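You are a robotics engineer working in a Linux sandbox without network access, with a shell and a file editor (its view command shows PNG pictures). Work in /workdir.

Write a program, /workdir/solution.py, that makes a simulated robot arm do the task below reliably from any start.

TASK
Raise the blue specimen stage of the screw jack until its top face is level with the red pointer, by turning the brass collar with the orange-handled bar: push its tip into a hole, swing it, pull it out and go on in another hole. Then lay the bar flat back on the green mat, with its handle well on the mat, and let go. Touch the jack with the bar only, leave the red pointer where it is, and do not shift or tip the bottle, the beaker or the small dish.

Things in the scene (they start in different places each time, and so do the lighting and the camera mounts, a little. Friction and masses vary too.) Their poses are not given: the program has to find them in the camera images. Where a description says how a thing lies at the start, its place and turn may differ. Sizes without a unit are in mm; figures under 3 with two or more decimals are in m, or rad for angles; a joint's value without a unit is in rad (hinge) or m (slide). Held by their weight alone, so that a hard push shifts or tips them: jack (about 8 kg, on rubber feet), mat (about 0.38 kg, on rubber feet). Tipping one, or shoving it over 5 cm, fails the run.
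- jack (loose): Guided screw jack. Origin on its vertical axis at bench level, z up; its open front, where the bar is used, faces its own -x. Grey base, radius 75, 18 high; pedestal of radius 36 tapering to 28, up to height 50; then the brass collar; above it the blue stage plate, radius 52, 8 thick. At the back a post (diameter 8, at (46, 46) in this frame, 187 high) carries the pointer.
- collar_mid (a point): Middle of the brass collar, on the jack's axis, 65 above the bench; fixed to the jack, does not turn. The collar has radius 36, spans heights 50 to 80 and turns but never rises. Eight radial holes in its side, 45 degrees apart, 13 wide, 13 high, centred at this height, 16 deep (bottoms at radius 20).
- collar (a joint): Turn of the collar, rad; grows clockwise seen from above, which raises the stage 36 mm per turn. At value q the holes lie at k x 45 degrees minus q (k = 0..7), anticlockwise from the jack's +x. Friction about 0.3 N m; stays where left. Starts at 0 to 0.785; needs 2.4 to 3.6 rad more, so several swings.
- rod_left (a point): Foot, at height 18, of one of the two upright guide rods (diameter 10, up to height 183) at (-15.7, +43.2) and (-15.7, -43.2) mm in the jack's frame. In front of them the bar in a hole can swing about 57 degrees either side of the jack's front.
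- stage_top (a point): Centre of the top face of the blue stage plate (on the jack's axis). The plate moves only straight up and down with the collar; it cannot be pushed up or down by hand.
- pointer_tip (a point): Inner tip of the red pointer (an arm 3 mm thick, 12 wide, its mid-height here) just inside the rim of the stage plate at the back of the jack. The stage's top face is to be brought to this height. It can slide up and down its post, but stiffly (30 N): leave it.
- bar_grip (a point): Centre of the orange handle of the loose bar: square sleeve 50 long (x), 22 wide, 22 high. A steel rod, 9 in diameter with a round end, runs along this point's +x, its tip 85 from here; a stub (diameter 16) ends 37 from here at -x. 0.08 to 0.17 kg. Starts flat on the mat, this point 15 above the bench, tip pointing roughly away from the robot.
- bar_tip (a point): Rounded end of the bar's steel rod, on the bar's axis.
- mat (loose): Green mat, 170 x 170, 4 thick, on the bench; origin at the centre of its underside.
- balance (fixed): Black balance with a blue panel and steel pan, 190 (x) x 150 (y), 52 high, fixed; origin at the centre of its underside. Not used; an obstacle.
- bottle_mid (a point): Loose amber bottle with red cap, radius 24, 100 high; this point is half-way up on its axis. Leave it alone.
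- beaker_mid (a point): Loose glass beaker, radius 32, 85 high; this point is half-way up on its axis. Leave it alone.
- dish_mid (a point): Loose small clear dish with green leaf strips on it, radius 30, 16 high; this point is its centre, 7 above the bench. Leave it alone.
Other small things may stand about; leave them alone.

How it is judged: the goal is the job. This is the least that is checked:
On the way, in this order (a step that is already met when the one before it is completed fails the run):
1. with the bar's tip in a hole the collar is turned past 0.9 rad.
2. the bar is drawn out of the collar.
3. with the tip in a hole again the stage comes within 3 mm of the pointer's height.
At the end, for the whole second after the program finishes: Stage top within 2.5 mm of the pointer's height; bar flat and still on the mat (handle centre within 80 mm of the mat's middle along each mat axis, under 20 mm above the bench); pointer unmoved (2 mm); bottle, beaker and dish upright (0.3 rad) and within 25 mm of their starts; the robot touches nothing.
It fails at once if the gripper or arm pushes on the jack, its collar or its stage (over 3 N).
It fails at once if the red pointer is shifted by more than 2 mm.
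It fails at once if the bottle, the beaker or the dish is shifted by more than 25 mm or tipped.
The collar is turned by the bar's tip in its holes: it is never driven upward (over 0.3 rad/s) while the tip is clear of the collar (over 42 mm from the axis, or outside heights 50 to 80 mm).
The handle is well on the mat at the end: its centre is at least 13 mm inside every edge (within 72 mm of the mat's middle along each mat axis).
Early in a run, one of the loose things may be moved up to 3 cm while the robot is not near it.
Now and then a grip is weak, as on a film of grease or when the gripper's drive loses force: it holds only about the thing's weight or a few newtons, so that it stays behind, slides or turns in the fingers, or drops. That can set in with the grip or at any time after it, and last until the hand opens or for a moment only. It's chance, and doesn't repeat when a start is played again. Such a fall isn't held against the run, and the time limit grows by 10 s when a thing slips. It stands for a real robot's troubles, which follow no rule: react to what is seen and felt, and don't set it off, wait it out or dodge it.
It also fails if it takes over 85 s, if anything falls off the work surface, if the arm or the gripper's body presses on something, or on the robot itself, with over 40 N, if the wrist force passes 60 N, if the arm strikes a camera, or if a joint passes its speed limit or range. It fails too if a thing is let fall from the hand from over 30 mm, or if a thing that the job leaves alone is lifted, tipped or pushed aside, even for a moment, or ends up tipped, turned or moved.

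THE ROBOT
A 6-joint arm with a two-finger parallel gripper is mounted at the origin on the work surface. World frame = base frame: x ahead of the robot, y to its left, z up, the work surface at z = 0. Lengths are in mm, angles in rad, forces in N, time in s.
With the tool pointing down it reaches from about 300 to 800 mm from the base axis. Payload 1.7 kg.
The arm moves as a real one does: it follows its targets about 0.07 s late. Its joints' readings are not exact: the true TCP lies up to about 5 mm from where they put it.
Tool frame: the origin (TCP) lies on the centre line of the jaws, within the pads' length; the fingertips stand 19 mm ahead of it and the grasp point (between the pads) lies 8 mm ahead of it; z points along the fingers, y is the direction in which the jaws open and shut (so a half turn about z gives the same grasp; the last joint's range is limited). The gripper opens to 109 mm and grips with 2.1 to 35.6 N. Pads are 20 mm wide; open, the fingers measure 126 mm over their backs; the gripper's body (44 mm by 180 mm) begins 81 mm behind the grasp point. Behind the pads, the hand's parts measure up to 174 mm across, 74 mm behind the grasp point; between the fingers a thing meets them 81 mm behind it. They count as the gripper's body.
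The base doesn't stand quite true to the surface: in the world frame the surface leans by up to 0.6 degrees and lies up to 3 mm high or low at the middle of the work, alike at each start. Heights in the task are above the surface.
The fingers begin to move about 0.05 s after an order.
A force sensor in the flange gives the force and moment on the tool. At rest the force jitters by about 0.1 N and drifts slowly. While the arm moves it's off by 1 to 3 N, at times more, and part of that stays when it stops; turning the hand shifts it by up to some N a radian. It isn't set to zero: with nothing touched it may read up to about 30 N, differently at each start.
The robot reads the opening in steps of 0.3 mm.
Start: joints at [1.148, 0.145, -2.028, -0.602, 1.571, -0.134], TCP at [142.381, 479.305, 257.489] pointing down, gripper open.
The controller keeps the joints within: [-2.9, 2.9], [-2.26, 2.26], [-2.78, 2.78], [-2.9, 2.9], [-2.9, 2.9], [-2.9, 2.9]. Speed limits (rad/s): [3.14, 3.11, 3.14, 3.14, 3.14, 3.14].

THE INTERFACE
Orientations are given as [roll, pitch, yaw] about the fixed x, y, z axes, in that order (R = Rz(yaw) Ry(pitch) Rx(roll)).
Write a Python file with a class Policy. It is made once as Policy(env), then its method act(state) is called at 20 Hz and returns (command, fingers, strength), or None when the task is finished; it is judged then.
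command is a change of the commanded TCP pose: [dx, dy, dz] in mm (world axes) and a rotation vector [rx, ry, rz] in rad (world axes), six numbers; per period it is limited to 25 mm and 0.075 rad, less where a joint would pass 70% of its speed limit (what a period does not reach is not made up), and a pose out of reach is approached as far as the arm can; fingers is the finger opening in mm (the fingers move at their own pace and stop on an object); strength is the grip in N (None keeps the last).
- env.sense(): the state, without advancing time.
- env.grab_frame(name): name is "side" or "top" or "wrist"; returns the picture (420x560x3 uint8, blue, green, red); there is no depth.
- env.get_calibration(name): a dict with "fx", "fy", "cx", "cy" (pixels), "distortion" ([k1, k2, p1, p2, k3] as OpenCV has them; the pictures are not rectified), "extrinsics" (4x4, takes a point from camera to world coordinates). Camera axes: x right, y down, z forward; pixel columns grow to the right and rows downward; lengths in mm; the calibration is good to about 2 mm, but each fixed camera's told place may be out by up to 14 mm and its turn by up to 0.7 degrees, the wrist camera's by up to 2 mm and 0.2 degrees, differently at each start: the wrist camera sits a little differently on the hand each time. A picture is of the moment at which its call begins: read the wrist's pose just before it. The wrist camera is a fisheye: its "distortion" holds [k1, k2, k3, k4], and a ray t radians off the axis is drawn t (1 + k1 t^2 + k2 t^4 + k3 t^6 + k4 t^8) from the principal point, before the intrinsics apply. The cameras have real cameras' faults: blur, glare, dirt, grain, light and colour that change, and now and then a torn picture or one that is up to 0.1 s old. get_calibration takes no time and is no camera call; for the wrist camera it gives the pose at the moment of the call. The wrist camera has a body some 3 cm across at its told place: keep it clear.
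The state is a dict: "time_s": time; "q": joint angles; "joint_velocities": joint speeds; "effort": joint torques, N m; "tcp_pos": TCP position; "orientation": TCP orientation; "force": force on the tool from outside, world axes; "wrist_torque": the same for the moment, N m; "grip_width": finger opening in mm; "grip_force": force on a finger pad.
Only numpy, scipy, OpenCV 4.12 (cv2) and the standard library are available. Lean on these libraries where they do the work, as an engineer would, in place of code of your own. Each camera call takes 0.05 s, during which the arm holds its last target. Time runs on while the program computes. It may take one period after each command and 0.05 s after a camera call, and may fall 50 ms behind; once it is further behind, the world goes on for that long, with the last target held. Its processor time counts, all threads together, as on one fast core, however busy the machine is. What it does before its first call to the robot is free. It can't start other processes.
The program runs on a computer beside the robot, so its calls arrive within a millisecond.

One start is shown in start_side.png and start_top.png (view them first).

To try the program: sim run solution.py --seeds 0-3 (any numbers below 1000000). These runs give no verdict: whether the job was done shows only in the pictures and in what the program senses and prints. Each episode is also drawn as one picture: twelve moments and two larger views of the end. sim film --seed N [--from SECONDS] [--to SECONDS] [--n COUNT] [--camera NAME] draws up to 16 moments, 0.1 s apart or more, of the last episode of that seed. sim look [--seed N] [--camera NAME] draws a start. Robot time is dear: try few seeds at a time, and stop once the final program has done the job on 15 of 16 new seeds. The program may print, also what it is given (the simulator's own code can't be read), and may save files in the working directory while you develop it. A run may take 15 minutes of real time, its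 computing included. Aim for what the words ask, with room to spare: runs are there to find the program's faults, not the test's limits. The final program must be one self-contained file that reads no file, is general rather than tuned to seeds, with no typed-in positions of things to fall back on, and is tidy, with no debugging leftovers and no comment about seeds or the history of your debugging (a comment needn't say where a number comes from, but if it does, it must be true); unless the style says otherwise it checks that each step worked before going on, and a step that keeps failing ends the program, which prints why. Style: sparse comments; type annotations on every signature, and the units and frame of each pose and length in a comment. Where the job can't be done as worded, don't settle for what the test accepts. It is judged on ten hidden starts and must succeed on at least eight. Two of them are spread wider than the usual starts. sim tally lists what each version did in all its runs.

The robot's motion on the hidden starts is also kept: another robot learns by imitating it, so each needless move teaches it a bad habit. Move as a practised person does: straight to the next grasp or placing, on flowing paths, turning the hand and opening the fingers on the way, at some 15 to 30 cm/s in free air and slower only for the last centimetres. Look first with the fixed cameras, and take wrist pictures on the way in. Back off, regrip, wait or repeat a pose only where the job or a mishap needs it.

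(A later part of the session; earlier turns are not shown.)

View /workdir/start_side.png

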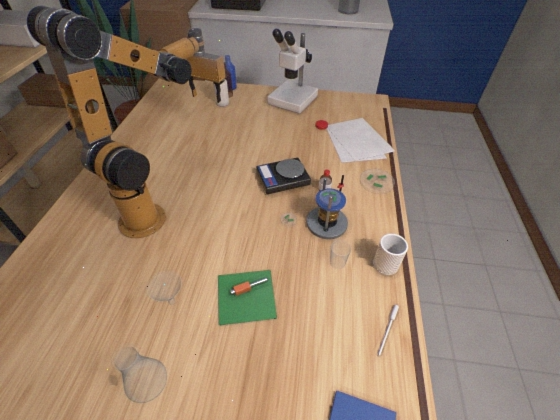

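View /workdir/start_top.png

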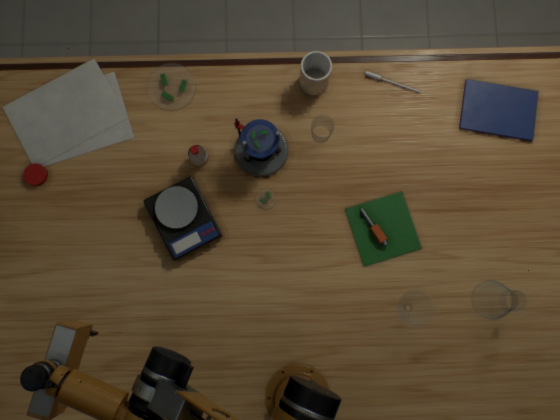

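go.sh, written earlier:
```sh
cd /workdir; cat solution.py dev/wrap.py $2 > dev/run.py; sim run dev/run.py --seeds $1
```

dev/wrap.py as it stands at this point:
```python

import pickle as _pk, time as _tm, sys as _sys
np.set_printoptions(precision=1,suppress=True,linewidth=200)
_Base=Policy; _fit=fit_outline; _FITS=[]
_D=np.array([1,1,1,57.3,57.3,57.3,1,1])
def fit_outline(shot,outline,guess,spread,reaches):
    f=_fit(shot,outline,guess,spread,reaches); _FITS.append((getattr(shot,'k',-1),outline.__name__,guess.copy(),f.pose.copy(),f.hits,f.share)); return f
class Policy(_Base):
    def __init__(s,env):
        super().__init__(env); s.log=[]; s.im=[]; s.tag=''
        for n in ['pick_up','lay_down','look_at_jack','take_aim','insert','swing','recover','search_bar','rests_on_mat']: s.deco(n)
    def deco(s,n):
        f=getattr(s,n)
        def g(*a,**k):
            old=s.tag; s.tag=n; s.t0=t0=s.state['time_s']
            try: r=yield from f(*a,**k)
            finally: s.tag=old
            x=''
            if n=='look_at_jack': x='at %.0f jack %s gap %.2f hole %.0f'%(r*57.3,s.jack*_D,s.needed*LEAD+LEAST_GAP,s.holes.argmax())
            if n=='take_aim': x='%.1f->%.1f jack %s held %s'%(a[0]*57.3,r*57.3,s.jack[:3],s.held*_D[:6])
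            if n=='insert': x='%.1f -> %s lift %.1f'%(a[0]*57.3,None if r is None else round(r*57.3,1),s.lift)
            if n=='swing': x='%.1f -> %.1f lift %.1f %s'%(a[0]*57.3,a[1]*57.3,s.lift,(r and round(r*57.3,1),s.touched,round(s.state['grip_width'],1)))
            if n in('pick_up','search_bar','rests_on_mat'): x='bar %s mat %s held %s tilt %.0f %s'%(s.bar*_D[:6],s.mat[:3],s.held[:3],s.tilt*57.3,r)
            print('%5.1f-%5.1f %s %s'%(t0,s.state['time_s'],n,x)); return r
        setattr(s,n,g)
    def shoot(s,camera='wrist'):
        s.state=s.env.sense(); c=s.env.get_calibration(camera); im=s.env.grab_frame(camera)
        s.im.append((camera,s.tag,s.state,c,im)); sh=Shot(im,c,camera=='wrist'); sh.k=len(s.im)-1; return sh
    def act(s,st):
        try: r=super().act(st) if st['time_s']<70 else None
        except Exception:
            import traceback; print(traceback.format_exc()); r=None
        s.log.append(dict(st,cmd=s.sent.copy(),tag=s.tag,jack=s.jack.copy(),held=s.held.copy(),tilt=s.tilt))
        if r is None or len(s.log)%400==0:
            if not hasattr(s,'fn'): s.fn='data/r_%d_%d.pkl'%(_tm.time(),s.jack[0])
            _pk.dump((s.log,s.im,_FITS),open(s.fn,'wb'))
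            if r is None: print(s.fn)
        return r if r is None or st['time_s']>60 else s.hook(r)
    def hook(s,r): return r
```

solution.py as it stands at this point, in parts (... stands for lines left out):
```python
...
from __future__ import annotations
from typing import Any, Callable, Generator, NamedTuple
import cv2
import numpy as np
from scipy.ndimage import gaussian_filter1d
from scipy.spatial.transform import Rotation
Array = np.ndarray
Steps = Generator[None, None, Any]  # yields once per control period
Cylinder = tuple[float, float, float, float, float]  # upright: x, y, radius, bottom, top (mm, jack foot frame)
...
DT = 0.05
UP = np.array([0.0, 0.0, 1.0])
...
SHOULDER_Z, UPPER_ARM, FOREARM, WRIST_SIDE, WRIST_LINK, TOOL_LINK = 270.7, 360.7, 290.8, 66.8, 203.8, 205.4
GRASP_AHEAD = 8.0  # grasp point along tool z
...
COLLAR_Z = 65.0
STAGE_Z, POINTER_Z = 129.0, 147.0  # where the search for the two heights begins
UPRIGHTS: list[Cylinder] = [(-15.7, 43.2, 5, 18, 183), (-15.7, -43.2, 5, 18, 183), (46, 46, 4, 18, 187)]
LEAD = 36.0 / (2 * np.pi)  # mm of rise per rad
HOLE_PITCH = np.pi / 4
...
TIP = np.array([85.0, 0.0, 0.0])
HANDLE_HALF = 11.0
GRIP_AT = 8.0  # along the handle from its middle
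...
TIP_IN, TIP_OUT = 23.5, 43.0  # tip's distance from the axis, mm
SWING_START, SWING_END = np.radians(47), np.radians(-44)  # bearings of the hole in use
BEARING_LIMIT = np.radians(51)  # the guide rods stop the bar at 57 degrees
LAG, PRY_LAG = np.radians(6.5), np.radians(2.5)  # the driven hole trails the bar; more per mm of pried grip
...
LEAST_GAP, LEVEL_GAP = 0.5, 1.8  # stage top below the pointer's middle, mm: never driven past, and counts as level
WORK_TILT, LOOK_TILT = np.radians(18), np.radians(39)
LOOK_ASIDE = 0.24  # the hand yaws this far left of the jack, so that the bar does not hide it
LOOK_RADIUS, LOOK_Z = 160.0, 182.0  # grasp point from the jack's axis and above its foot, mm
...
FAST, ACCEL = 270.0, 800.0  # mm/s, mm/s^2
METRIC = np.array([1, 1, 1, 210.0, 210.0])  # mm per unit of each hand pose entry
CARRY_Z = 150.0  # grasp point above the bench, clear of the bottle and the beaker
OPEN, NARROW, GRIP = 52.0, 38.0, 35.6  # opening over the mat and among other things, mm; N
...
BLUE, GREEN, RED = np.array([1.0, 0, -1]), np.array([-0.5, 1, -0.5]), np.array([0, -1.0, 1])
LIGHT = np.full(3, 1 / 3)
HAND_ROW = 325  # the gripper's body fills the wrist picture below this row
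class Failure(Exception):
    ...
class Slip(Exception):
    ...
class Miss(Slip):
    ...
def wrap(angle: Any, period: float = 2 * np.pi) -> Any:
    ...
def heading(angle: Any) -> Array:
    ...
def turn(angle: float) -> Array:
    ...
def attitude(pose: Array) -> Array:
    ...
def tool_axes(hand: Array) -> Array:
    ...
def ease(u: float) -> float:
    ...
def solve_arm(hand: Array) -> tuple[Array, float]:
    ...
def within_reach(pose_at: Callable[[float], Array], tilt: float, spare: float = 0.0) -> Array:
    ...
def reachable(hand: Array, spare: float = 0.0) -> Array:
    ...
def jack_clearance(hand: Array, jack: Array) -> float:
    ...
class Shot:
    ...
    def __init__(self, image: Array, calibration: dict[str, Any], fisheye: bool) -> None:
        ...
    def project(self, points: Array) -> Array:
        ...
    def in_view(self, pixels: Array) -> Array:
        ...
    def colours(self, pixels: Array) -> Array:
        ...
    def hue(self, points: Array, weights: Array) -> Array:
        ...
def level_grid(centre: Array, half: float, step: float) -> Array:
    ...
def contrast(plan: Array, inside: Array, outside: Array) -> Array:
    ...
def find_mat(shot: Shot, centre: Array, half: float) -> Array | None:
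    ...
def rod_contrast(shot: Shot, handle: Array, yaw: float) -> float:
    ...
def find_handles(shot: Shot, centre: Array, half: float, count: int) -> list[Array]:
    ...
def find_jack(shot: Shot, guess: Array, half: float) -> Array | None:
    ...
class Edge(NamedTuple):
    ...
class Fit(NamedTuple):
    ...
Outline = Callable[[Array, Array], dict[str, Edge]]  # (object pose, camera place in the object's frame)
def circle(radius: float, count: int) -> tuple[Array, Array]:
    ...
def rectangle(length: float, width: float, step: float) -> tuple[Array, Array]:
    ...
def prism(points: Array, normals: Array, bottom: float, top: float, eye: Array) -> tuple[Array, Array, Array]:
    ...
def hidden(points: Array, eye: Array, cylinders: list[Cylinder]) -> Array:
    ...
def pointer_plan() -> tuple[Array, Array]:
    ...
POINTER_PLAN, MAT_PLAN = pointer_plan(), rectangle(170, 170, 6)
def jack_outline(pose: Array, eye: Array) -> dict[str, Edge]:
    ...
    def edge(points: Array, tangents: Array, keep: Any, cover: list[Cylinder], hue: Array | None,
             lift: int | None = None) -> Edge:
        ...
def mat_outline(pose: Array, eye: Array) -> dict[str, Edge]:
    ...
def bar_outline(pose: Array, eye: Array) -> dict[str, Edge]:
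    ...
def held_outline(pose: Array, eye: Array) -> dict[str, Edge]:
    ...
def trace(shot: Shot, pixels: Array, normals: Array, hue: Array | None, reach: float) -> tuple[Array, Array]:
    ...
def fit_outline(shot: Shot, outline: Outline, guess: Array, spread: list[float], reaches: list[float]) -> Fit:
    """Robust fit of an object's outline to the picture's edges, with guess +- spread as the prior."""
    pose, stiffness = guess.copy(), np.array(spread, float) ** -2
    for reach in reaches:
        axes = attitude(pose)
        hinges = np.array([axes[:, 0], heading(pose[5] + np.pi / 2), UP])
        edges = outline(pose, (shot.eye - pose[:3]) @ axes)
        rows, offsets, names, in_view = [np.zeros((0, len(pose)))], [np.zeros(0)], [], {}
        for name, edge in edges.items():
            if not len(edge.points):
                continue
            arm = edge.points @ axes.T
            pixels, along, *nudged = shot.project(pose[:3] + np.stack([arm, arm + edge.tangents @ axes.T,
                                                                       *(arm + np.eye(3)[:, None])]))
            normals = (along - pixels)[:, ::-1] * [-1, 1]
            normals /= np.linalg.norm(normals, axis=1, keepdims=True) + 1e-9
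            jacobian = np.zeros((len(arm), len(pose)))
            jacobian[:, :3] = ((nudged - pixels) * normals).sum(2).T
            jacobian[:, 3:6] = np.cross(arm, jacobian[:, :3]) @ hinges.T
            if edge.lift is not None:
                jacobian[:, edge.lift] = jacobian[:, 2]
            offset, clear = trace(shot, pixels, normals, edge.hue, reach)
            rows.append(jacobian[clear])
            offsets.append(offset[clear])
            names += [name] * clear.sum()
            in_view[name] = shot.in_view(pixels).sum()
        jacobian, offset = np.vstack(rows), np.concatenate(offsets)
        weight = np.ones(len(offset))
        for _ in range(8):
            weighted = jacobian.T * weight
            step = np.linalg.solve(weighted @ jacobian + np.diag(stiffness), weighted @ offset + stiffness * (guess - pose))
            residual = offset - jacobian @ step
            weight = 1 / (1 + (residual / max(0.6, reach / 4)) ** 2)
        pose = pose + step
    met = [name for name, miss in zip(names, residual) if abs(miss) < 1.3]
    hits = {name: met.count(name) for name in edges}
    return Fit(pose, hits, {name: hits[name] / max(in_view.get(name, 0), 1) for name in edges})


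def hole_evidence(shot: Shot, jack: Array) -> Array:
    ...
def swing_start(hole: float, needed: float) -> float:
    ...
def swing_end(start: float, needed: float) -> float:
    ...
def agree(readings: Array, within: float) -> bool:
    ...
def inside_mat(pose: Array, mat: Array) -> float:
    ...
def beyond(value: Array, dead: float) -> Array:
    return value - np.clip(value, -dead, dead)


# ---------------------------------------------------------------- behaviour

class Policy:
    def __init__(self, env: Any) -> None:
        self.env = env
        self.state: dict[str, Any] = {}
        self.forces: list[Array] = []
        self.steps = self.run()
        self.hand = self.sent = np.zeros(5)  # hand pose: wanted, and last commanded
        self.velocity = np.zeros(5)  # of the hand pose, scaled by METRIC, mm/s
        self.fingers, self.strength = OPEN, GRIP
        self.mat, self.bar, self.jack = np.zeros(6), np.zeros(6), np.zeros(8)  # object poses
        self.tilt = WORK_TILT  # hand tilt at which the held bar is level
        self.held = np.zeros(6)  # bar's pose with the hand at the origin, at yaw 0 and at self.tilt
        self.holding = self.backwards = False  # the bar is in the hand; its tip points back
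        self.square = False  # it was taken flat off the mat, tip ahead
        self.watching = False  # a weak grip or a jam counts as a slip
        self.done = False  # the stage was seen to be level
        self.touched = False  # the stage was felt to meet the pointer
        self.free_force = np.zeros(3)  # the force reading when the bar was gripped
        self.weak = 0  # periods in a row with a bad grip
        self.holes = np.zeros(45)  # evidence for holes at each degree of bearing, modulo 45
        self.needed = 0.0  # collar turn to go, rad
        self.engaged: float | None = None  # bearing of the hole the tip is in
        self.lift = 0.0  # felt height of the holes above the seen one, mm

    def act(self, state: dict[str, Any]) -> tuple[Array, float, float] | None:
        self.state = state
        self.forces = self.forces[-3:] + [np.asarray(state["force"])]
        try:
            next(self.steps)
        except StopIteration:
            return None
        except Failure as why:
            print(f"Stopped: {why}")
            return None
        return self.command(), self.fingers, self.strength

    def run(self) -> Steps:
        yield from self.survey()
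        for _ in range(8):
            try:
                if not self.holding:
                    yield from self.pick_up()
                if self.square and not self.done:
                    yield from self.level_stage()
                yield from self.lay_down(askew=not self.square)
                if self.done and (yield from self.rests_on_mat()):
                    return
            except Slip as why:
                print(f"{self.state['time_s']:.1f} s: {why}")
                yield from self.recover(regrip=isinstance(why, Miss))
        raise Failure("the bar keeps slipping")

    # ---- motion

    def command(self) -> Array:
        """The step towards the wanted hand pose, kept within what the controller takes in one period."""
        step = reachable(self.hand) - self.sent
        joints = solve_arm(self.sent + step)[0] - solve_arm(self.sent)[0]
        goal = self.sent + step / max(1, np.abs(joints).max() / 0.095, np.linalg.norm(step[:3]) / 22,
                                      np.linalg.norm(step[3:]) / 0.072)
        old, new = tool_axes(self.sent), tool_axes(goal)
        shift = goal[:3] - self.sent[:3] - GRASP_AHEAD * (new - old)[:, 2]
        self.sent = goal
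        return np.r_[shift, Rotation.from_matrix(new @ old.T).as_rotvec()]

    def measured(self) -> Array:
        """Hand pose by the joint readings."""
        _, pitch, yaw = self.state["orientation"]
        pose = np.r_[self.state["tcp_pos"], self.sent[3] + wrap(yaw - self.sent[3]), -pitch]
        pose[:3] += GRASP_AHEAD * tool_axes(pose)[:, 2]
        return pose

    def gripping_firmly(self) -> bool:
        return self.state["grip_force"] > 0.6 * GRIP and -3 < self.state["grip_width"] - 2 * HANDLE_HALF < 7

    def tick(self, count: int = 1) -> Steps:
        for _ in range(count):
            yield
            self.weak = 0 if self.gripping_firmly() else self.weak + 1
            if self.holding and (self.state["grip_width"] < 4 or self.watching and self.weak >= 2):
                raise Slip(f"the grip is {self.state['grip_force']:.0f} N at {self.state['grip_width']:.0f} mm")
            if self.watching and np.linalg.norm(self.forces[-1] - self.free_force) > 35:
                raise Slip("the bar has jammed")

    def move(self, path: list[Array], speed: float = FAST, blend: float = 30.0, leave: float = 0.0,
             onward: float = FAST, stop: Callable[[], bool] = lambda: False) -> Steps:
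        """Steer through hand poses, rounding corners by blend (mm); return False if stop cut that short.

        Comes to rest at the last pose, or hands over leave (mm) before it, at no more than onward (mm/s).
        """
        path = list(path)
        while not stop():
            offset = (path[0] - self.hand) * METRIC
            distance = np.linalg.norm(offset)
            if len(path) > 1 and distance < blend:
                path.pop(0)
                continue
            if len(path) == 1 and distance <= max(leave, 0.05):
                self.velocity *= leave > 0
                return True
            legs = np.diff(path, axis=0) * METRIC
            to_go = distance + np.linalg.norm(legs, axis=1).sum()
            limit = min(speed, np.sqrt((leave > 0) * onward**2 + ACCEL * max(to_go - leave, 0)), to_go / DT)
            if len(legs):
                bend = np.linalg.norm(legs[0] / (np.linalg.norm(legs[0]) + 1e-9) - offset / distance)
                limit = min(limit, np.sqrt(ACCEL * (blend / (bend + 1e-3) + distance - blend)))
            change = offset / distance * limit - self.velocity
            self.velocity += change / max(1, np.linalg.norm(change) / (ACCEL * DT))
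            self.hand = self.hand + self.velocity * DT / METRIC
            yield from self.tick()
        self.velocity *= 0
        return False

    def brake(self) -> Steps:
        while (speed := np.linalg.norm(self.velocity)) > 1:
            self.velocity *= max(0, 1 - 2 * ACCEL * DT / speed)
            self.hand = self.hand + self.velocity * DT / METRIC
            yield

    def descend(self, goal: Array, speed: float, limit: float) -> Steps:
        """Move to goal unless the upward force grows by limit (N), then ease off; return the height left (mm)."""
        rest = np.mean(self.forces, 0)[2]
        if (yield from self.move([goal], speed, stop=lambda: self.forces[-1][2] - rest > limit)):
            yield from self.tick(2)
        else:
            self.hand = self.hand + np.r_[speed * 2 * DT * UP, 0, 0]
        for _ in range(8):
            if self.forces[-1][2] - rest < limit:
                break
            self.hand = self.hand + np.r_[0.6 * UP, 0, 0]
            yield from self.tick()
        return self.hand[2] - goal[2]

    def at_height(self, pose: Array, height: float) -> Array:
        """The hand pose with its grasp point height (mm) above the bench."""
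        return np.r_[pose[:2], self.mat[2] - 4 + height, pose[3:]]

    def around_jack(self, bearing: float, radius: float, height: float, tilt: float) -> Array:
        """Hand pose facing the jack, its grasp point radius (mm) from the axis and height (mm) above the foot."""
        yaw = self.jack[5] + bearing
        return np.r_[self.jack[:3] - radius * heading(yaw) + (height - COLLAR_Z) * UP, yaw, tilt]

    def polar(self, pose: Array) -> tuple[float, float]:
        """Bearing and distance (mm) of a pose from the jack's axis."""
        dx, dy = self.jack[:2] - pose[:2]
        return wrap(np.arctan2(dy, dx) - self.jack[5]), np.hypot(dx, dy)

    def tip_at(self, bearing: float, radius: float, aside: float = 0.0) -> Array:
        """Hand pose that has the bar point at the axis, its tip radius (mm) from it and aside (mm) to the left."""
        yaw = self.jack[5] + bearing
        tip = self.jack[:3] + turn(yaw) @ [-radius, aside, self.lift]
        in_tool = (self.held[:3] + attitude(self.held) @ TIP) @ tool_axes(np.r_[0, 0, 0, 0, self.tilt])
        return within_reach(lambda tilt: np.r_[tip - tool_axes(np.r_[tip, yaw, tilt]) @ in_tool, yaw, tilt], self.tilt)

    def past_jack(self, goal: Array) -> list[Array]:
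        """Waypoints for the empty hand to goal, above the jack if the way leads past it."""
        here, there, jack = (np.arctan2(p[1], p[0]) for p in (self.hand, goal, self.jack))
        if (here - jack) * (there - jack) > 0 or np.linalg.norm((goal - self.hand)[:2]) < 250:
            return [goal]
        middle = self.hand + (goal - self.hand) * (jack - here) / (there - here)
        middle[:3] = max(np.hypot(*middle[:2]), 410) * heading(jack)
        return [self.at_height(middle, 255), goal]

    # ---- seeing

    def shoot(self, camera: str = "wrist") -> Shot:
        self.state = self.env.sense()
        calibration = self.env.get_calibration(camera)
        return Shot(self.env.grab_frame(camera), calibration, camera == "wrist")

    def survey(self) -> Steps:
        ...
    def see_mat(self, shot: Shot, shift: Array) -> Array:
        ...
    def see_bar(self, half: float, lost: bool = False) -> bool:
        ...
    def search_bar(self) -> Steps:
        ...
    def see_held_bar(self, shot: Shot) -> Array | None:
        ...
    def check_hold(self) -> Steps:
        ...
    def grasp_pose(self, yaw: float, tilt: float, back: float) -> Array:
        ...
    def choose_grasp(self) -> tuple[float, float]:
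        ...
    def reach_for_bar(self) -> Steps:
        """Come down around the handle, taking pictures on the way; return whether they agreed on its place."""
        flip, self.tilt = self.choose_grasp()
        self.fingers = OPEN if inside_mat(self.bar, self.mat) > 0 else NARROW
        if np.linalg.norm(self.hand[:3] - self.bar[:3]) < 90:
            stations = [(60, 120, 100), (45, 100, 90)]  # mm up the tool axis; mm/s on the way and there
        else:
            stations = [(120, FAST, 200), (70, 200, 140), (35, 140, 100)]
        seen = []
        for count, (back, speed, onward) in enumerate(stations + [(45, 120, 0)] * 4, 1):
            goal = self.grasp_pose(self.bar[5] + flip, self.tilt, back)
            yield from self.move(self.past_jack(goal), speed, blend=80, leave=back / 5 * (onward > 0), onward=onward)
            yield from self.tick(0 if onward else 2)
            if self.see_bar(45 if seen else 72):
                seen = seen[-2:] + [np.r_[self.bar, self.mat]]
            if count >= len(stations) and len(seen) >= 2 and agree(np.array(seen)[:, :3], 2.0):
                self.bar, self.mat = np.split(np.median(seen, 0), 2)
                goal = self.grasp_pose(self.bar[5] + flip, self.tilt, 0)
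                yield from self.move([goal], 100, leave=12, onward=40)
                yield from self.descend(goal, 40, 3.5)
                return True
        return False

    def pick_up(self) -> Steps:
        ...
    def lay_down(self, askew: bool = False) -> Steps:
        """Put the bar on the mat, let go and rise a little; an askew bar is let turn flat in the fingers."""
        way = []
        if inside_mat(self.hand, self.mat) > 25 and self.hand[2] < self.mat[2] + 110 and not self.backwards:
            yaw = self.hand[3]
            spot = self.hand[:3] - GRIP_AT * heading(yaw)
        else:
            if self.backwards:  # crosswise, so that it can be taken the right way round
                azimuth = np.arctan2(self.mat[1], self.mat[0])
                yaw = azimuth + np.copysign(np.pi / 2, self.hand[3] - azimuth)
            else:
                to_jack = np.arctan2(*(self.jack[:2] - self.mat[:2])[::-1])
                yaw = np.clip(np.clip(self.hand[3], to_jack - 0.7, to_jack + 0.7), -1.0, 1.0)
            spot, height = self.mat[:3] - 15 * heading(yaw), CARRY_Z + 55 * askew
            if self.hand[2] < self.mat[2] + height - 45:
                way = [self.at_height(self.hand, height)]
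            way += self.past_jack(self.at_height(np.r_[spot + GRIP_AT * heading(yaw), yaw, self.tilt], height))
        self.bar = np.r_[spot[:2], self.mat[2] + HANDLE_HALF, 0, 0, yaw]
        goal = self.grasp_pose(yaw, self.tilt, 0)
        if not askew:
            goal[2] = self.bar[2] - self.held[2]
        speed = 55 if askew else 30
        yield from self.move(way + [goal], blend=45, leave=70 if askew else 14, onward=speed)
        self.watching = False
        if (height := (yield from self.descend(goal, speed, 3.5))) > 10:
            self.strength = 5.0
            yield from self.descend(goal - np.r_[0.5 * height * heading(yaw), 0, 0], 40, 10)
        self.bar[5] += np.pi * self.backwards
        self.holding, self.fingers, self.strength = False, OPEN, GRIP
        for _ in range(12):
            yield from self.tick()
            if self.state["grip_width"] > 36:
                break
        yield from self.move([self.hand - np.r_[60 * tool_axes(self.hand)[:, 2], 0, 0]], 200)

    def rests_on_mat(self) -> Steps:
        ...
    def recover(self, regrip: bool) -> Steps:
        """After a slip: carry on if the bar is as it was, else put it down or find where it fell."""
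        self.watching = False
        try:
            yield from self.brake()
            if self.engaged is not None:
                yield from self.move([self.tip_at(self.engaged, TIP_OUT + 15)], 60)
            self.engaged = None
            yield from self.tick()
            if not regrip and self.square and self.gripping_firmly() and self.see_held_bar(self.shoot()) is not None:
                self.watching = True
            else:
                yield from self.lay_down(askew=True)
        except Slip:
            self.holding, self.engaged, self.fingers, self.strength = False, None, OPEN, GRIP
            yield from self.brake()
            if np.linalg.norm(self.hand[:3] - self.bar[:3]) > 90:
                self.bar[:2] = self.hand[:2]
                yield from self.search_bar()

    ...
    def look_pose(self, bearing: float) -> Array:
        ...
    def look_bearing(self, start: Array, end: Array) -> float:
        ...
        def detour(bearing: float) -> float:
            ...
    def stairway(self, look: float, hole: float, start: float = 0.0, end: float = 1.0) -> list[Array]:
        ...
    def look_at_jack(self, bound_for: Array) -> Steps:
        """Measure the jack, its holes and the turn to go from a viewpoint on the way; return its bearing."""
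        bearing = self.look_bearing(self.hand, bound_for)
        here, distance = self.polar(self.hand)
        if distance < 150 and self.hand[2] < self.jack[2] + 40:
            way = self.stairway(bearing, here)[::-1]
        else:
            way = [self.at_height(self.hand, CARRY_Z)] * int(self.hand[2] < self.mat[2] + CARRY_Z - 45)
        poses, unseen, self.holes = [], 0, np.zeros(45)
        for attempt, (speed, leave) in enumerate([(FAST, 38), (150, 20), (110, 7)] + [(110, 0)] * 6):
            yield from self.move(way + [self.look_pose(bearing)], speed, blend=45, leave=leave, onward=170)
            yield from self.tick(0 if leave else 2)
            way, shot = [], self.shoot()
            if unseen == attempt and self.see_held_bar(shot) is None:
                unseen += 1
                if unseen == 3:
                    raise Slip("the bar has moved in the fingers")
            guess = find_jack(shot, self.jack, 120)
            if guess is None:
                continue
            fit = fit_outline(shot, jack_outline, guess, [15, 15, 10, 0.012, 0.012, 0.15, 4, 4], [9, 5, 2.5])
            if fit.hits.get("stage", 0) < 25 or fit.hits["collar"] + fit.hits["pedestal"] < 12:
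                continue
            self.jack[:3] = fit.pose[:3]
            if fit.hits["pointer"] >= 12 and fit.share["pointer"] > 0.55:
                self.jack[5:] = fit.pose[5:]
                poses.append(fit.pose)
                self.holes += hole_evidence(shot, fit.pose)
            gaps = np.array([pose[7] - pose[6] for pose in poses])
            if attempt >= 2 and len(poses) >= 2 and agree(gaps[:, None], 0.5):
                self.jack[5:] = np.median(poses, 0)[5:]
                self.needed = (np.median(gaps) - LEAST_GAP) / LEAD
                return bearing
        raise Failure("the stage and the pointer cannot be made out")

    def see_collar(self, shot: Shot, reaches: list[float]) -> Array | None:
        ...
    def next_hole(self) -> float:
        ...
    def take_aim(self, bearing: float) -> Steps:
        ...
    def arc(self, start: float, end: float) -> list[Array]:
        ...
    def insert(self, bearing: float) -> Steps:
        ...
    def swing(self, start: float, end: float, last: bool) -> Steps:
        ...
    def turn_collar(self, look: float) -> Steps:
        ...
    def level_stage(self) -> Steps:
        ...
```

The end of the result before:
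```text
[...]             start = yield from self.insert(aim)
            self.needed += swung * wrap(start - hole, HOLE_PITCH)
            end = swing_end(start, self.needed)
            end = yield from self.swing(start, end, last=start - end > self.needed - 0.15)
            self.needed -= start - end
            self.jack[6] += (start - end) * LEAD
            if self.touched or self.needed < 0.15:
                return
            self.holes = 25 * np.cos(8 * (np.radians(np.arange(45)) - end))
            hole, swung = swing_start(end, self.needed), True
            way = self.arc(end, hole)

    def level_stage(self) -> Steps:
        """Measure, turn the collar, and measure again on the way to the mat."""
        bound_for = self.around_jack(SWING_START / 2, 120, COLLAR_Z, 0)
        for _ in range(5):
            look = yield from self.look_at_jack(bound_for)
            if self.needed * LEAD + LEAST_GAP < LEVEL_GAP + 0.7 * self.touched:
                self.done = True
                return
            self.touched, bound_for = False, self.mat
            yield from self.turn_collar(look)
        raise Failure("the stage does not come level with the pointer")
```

```bash
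cd /workdir; python3 - <<'E'
s=open('solution.py').read()
def rep(a,b,n=1):
    global s
    assert s.count(a)==1,(s.count(a),a)
    s=s.replace(a,b)
def between(a,b,new):
    global s
    i=s.index(a); j=s.index(b,i) if b else len(s); s=s[:i]+new+s[j:]
rep('''        for _ in range(8):
            try:
                if not self.holding:
''','''        for _ in range(10):
            try:
                if not self.holding:
                    if self.done and (yield from self.rests_on_mat()):
                        return
''')
rep('''                if self.done and (yield from self.rests_on_mat()):
                    return
            except''','''            except''')
between("    def past_jack","    # ---- seeing",'''    def past_jack(self, goal: Array) -> list[Array]:
        """Waypoints to goal, by a high one if the straight way crosses close by the jack or the robot's base."""
        here, there, jack = (np.arctan2(p[1], p[0]) for p in (self.hand, goal, self.jack))
        if (here - jack) * (there - jack) >= 0 or np.linalg.norm((goal - self.hand)[:2]) < 250:
            return [goal]
        middle = self.hand + (goal - self.hand) * (jack - here) / (there - here)
        if np.hypot(*middle[:2]) > 400 and self.polar(middle)[1] > 150 and self.hand[2] < 200:
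            return [goal]
        middle[:3] = max(np.hypot(*middle[:2]), 410) * heading(jack)
        return [self.at_height(middle, 255), goal]

''')
rep('''        self.fingers = OPEN if inside_mat(self.bar, self.mat) > 0 else NARROW
''','''        self.fingers = OPEN
        if inside_mat(self.bar, self.mat) < 0:  # among other things: come from straight above
            self.fingers, above = NARROW, self.grasp_pose(self.bar[5] + flip, self.tilt, 120)
            yield from self.move([np.r_[above[:2], self.hand[2], above[3:]]], leave=25, onward=150)
''')
rep('''                yield from self.descend(goal, 40, 3.5)
''','''                if (yield from self.descend(goal, 40, 3.5)) > 4:
                    yield from self.descend(goal, 20, 3.5)
''')
rep("speed, 3.5))) > 10:","speed, 3.5))) > 5:")
rep('''            if self.engaged is not None:
                yield from self.move([self.tip_at(self.engaged, TIP_OUT + 15)], 60)
''','''            bearing, distance = self.polar(self.hand)
            if self.square and distance < 135 and abs(self.hand[2] - self.jack[2]) < 30:  # out from under the stage
                bearing = bearing if self.engaged is None else self.engaged
                yield from self.move([self.tip_at(bearing, TIP_OUT + 28)], 80)
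''')
rep("if distance < 150 and self.hand[2]","if distance < 160 and self.hand[2]")
rep('''            yield from self.move(way + [self.look_pose(bearing)], speed, blend=45, leave=leave, onward=170)
''','''            other_view = [0, 0, 0, 0.2 * (attempt % 2), 0.05] if attempt > 4 else 0  # glare or dirt may be in the way
            bearing += np.copysign(0.15, bearing) * (attempt > 4)
            yield from self.move(way + [self.look_pose(bearing) + other_view], speed, blend=45, leave=leave, onward=170)
''')
open('solution.py','w').write(s)
E
sed -i "s/'swing','recover'/'swing','recover'/; s/print('%5.1f-%5.1f %s %s'%(t0,s.state\['time_s'\],n,x))/print('%5.1f-%5.1f %s %s'%(t0,s.state['time_s'],n,x.replace('np.float64','')))/" dev/wrap.py
python3 dev/mock.py | grep -v glass; bash dev/go.sh 200-205
```

```text
seed 200: ran (27.31 s, 0.06 s of it while the program computed)
  peaks (forces smoothed over 0.04 s; joint_speed as a share of its limit): {'wrist_N': 14.64, 'joint_speed': 0.61}
  printed:
      0.0-  5.6 pick_up bar [ 517.1 -306.5    6.7    0.1    0.    13.4] mat [ 539.9 -289.7   -4.3] held [-8.2 -0.  -7.5] tilt 18 None
      5.6-  7.7 look_at_jack at 55 jack [635.5  32.2  55.2   0.    0.  -10.5 130.  147.3] gap 17.38 hole 18
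      9.5-  9.6 take_aim 19.0->19.0 jack [635.6  28.1  58.1] held [-8.5  0.7 -7.5  0.   0.   0.1]
      9.6- 10.2 insert 19.0 -> 19.0 lift 0.0
     10.2- 12.4 swing 19.0 -> -44.0 lift 0.0 ((-44.0), False, 21.9)
     14.3- 14.4 take_aim 46.0->47.0 jack [634.9  29.   57.7] held [-8.5  0.5 -7.5  0.   0.  -0. ]
     14.4- 15.0 insert 47.0 -> 47.0 lift 0.0
     15.0- 17.3 swing 47.0 -> -25.4 lift 0.0 ((-25.4), False, 21.9)
     18.5- 18.6 take_aim 19.6->18.0 jack [635.6  28.2  57.8] held [-8.4  0.5 -7.5  0.   0.  -0. ]
     18.6- 19.2 insert 18.0 -> 18.0 lift 0.0
     19.2- 21.0 swing 18.0 -> -14.8 lift 0.0 ((-5.7), True, 21.9)
     21.0- 22.8 look_at_jack at 60 jack [635.2  31.4  56.2   0.    0.  -10.2 146.3 146.9] gap 1.02 hole 39
     22.8- 25.9 lay_down 
     25.9- 26.0 rests_on_mat bar [ 530.8 -301.1    6.7    0.     0.    57.3] mat [ 539.5 -289.5   -4.3] held [-8.4  0.5 -7.5] tilt 18 True
    data/r_1799219256_635.pkl
seed 201: ran (27.32 s, 0.07 s of it while the program computed)
  peaks (forces smoothed over 0.04 s; joint_speed as a share of its limit): {'wrist_N': 13.92, 'joint_speed': 0.51}
  printed:
      0.0-  5.5 pick_up bar [ 501.8 -317.9    5.5    0.1    0.     1.9] mat [ 489.1 -361.1   -5.5] held [-8.1 -0.  -7.5] tilt 18 None
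      5.5-  7.8 look_at_jack at 45 jack [647.   65.   55.2   0.    0.    3.6 130.7 147.6] gap 16.93 hole 13
      9.5-  9.6 take_aim 14.0->14.0 jack [646.9  61.6  57.4] held [-8.1  0.3 -7.5  0.   0.  -0.1]
      9.6- 10.2 insert 14.0 -> 14.0 lift 0.0
     10.2- 12.3 swing 14.0 -> -44.0 lift 0.0 ((-44.0), False, 21.9)
     14.2- 14.3 take_aim 46.0->47.0 jack [646.4  62.3  57.7] held [-7.6  0.1 -7.5  0.   0.  -0.1]
     14.3- 14.9 insert 47.0 -> 46.9 lift -0.2
     14.9- 17.3 swing 46.9 -> -26.0 lift -0.2 ((-26.0), False, 21.9)
     18.5- 18.6 take_aim 19.0->18.0 jack [647.   61.7  57.2] held [-8.   0.2 -7.5  0.   0.  -0.2]
     18.6- 19.2 insert 18.0 -> 18.0 lift -0.2
     19.2- 20.9 swing 18.0 -> -15.3 lift -0.2 ((-6.0), True, 21.9)
     20.9- 22.3 look_at_jack at 30 jack [648.   63.5  55.4   0.    0.    3.9 146.9 148.4] gap 1.47 hole 39
     22.3- 25.9 lay_down 
     25.9- 26.0 rests_on_mat bar [ 478.2 -370.4    5.9    0.1    0.    45.6] mat [ 489.6 -360.8   -5.1] held [-8.   0.2 -7.5] tilt 18 True
    data/r_1799219254_646.pkl
seed 202: ran (27.02 s, 0.12 s of it while the program computed)
  peaks (forces smoothed over 0.04 s; joint_speed as a share of its limit): {'wrist_N': 13.81, 'joint_speed': 0.46}
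  printed:
      0.0-  5.8 pick_up bar [ 470.5 -366.4    5.5    0.     0.    69. ] mat [ 435.7 -385.4   -5.5] held [-8.6 -0.  -7.5] tilt 18 None
      5.8-  7.7 look_at_jack at 35 jack [660.4  -9.1  55.2   0.    0.    6.7 128.2 146.8] gap 18.55 hole 31
      9.0-  9.1 take_aim 31.0->31.0 jack [659.9 -11.2  56.1] held [-9.6  1.2 -7.5  0.   0.  -0. ]
      9.1-  9.7 insert 31.0 -> 31.0 lift -0.1
      9.7- 12.1 swing 31.0 -> -44.0 lift -0.0 ((-44.0), False, 21.9)
     14.0- 14.1 take_aim 46.0->47.0 jack [659.4 -11.1  56.1] held [-9.8  1.1 -7.5  0.   0.   0. ]
     14.1- 14.7 insert 47.0 -> 47.0 lift -0.2
     14.7- 17.1 swing 47.0 -> -25.1 lift -0.2 ((-25.1), False, 21.9)
     18.3- 18.4 take_aim 19.9->20.0 jack [659.9 -11.   56. ] held [-9.4  1.  -7.5  0.   0.  -0.1]
     18.4- 19.0 insert 20.0 -> 20.0 lift -0.2
     19.0- 20.8 swing 20.0 -> -14.5 lift -0.2 ((-5.7), True, 21.9)
     20.8- 22.1 look_at_jack at 20 jack [660.2 -10.2  56.8   0.    0.    7.5 145.2 146.6] gap 1.60 hole 40
     22.1- 25.6 lay_down 
     25.6- 25.7 rests_on_mat bar [ 422.1 -393.7    3.7    0.1    0.    42.2] mat [ 435.8 -383.5   -7.3] held [-9.4  1.  -7.5] tilt 18 True
    data/r_1799219255_659.pkl
seed 203: ran (25.21 s, 0.16 s of it while the program computed)
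  peaks (forces smoothed over 0.04 s; joint_speed as a share of its limit): {'wrist_N': 14.1, 'joint_speed': 0.47}
  printed:
      0.0-  3.8 pick_up bar [521.  274.1   7.3  -0.1   0.   19.2] mat [545.2 304.   -3.7] held [-8.2 -0.  -7.5] tilt 18 None
      3.8-  5.8 look_at_jack at -35 jack [642.8   2.6  53.7   0.    0.  -10.2 129.3 148.9] gap 19.03 hole 34
      7.8-  7.9 take_aim 32.0->32.0 jack [641.7   7.2  56. ] held [-7.9  0.1 -7.5  0.   0.   0. ]
      7.9-  8.5 insert 32.0 -> 32.0 lift 0.0
      8.5- 10.9 swing 32.0 -> -44.0 lift 0.0 ((-44.0), False, 21.9)
     12.8- 12.9 take_aim 46.0->46.0 jack [641.4   7.5  56.5] held [-7.1 -0.1 -7.5  0.   0.  -0.1]
     12.9- 13.5 insert 46.0 -> 46.0 lift -0.5
     13.5- 15.9 swing 46.0 -> -29.0 lift -0.4 ((-29.0), False, 21.9)
     17.1- 17.2 take_aim 16.0->13.0 jack [641.2   6.5  56.8] held [-7.6 -0.2 -7.5  0.   0.  -0.1]
     17.2- 17.8 insert 13.0 -> 13.0 lift -0.4
     17.8- 19.6 swing 13.0 -> -18.3 lift -0.4 ((-11.2), True, 21.9)
     19.6- 20.6 look_at_jack at -35 jack [641.6   4.1  57.5   0.    0.   -9.8 146.7 147.6] gap 1.49 hole 39
     20.6- 23.7 lay_down 
     23.7- 23.8 rests_on_mat bar [532.8 311.6   7.3  -0.2   0.  -32.8] mat [545.6 303.2  -3.7] held [-7.6 -0.2 -7.5] tilt 18 True
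    data/r_1799219257_641.pkl
seed 204: ran (24.95 s)
  peaks (forces smoothed over 0.04 s; joint_speed as a share of its limit): {'wrist_N': 11.86, 'joint_speed': 0.51}
  printed:
      0.0-  5.3 pick_up bar [ 502.5 -230.3    6.2    0.     0.    11.9] mat [ 504.  -254.4   -4.8] held [-8.1 -0.  -7.6] tilt 18 None
      5.3-  7.3 look_at_jack at 50 jack [665.  112.5  55.3   0.    0.   -8.9 127.7 146.9] gap 19.20 hole 44
      8.7-  8.8 take_aim 45.0->45.0 jack [664.6 110.   57.7] held [-8.   0.4 -7.6  0.   0.  -0. ]
      8.8-  9.4 insert 45.0 -> 45.0 lift -0.1
      9.4- 12.1 swing 45.0 -> -44.0 lift -0.1 ((-44.0), False, 21.9)
     13.9- 14.1 take_aim 46.0->47.0 jack [664.6 110.   57.7] held [-7.6  0.5 -7.6  0.   0.   0. ]
     14.1- 14.7 insert 47.0 -> 47.0 lift -0.3
     14.7- 17.9 swing 47.0 -> -45.7 lift 0.1 ((-43.7), True, 21.9)
     17.9- 20.2 look_at_jack at 55 jack [664.4 111.7  56.8   0.    0.   -8.8 145.  145.8] gap 0.85 hole 4
     20.2- 23.5 lay_down 
     23.5- 23.6 rests_on_mat bar [ 494.7 -265.6    6.8    0.     0.    59. ] mat [ 503.5 -254.3   -4.2] held [-7.6  0.5 -7.6] tilt 18 True
    data/r_1799219293_664.pkl
seed 205: ran (25.85 s)
  peaks (forces smoothed over 0.04 s; joint_speed as a share of its limit): {'wrist_N': 14.21, 'joint_speed': 0.47}
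  printed:
      0.0-  5.1 pick_up bar [ 489.5 -216.4    8.8   -0.     0.    30.6] mat [ 522.  -213.1   -2.2] held [-8.3 -0.  -7.6] tilt 18 None
      5.1-  6.8 look_at_jack at 50 jack [653.   74.3  55.2   0.    0.  -10.3 130.8 148.3] gap 17.55 hole 24
      8.4-  8.6 take_aim 25.0->25.0 jack [653.2  70.4  59.1] held [-7.8  1.2 -7.6  0.   0.  -0. ]
      8.6-  9.2 insert 25.0 -> 25.0 lift 0.0
      9.2- 11.4 swing 25.0 -> -44.0 lift 0.0 ((-44.0), False, 21.9)
     13.3- 13.4 take_aim 46.0->47.0 jack [652.5  71.4  58.9] held [-7.6  0.9 -7.6  0.   0.  -0.1]
     13.4- 14.1 insert 47.0 -> 47.0 lift 0.0
     14.1- 16.3 swing 47.0 -> -21.2 lift 0.0 ((-21.2), False, 21.9)
     17.5- 17.6 take_aim 23.8->22.0 jack [653.1  70.4  59. ] held [-7.8  1.  -7.6  0.   0.  -0. ]
     17.6- 18.2 insert 22.0 -> 22.0 lift 0.0
     18.2- 19.8 swing 22.0 -> -10.5 lift 0.0 ((2.2), True, 21.9)
     19.8- 21.4 look_at_jack at 50 jack [652.1  73.2  57.3   0.    0.  -10.  147.5 148.4] gap 0.86 hole 3
     21.4- 24.4 lay_down 
     24.4- 24.5 rests_on_mat bar [ 511.9 -223.4    9.1   -0.1    0.    52.9] mat [ 521.5 -212.9   -1.9] held [-7.8  1.  -7.6] tilt 18 True
    data/r_1799219293_653.pkl
seed 200 drawn, picture: /workdir/pics/film_30_200.png
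seed 201 drawn, picture: /workdir/pics/film_30_201.png
seed 202 drawn, picture: /workdir/pics/film_30_202.png
seed 203 drawn, picture: /workdir/pics/film_30_203.png
seed 204 drawn, picture: /workdir/pics/film_30_204.png
seed 205 drawn, picture: /workdir/pics/film_30_205.png
6 run
Traceback (most recent call last):
  File "/workdir/dev/mock.py", line 48, in <module>
    R,J,M=trial(seed)
          ~~~~~^^^^^^
  File "/workdir/dev/mock.py", line 29, in trial
    r=p.act(st); n+=1
  File "/workdir/solution.py", line 519, in act
    next(self.steps)
    ~~~~^^^^^^^^^^^^
  File "/workdir/solution.py", line 536, in run
    yield from self.level_stage()
  File "/workdir/solution.py", line 1063, in level_stage
    yield from self.turn_collar(look)
  File "/workdir/solution.py", line 1045, in turn_collar
    end = yield from self.swing(start, end, last=start - end > self.needed - 0.15)
                     ~~~~~~~~~~^^^^^^^^^^^^^^^^^^^^^^^^^^^^^^^^^^^^^^^^^^^^^^^^^^^
TypeError: trial.<locals>.P.swing() got an unexpected keyword argument 'last'
```

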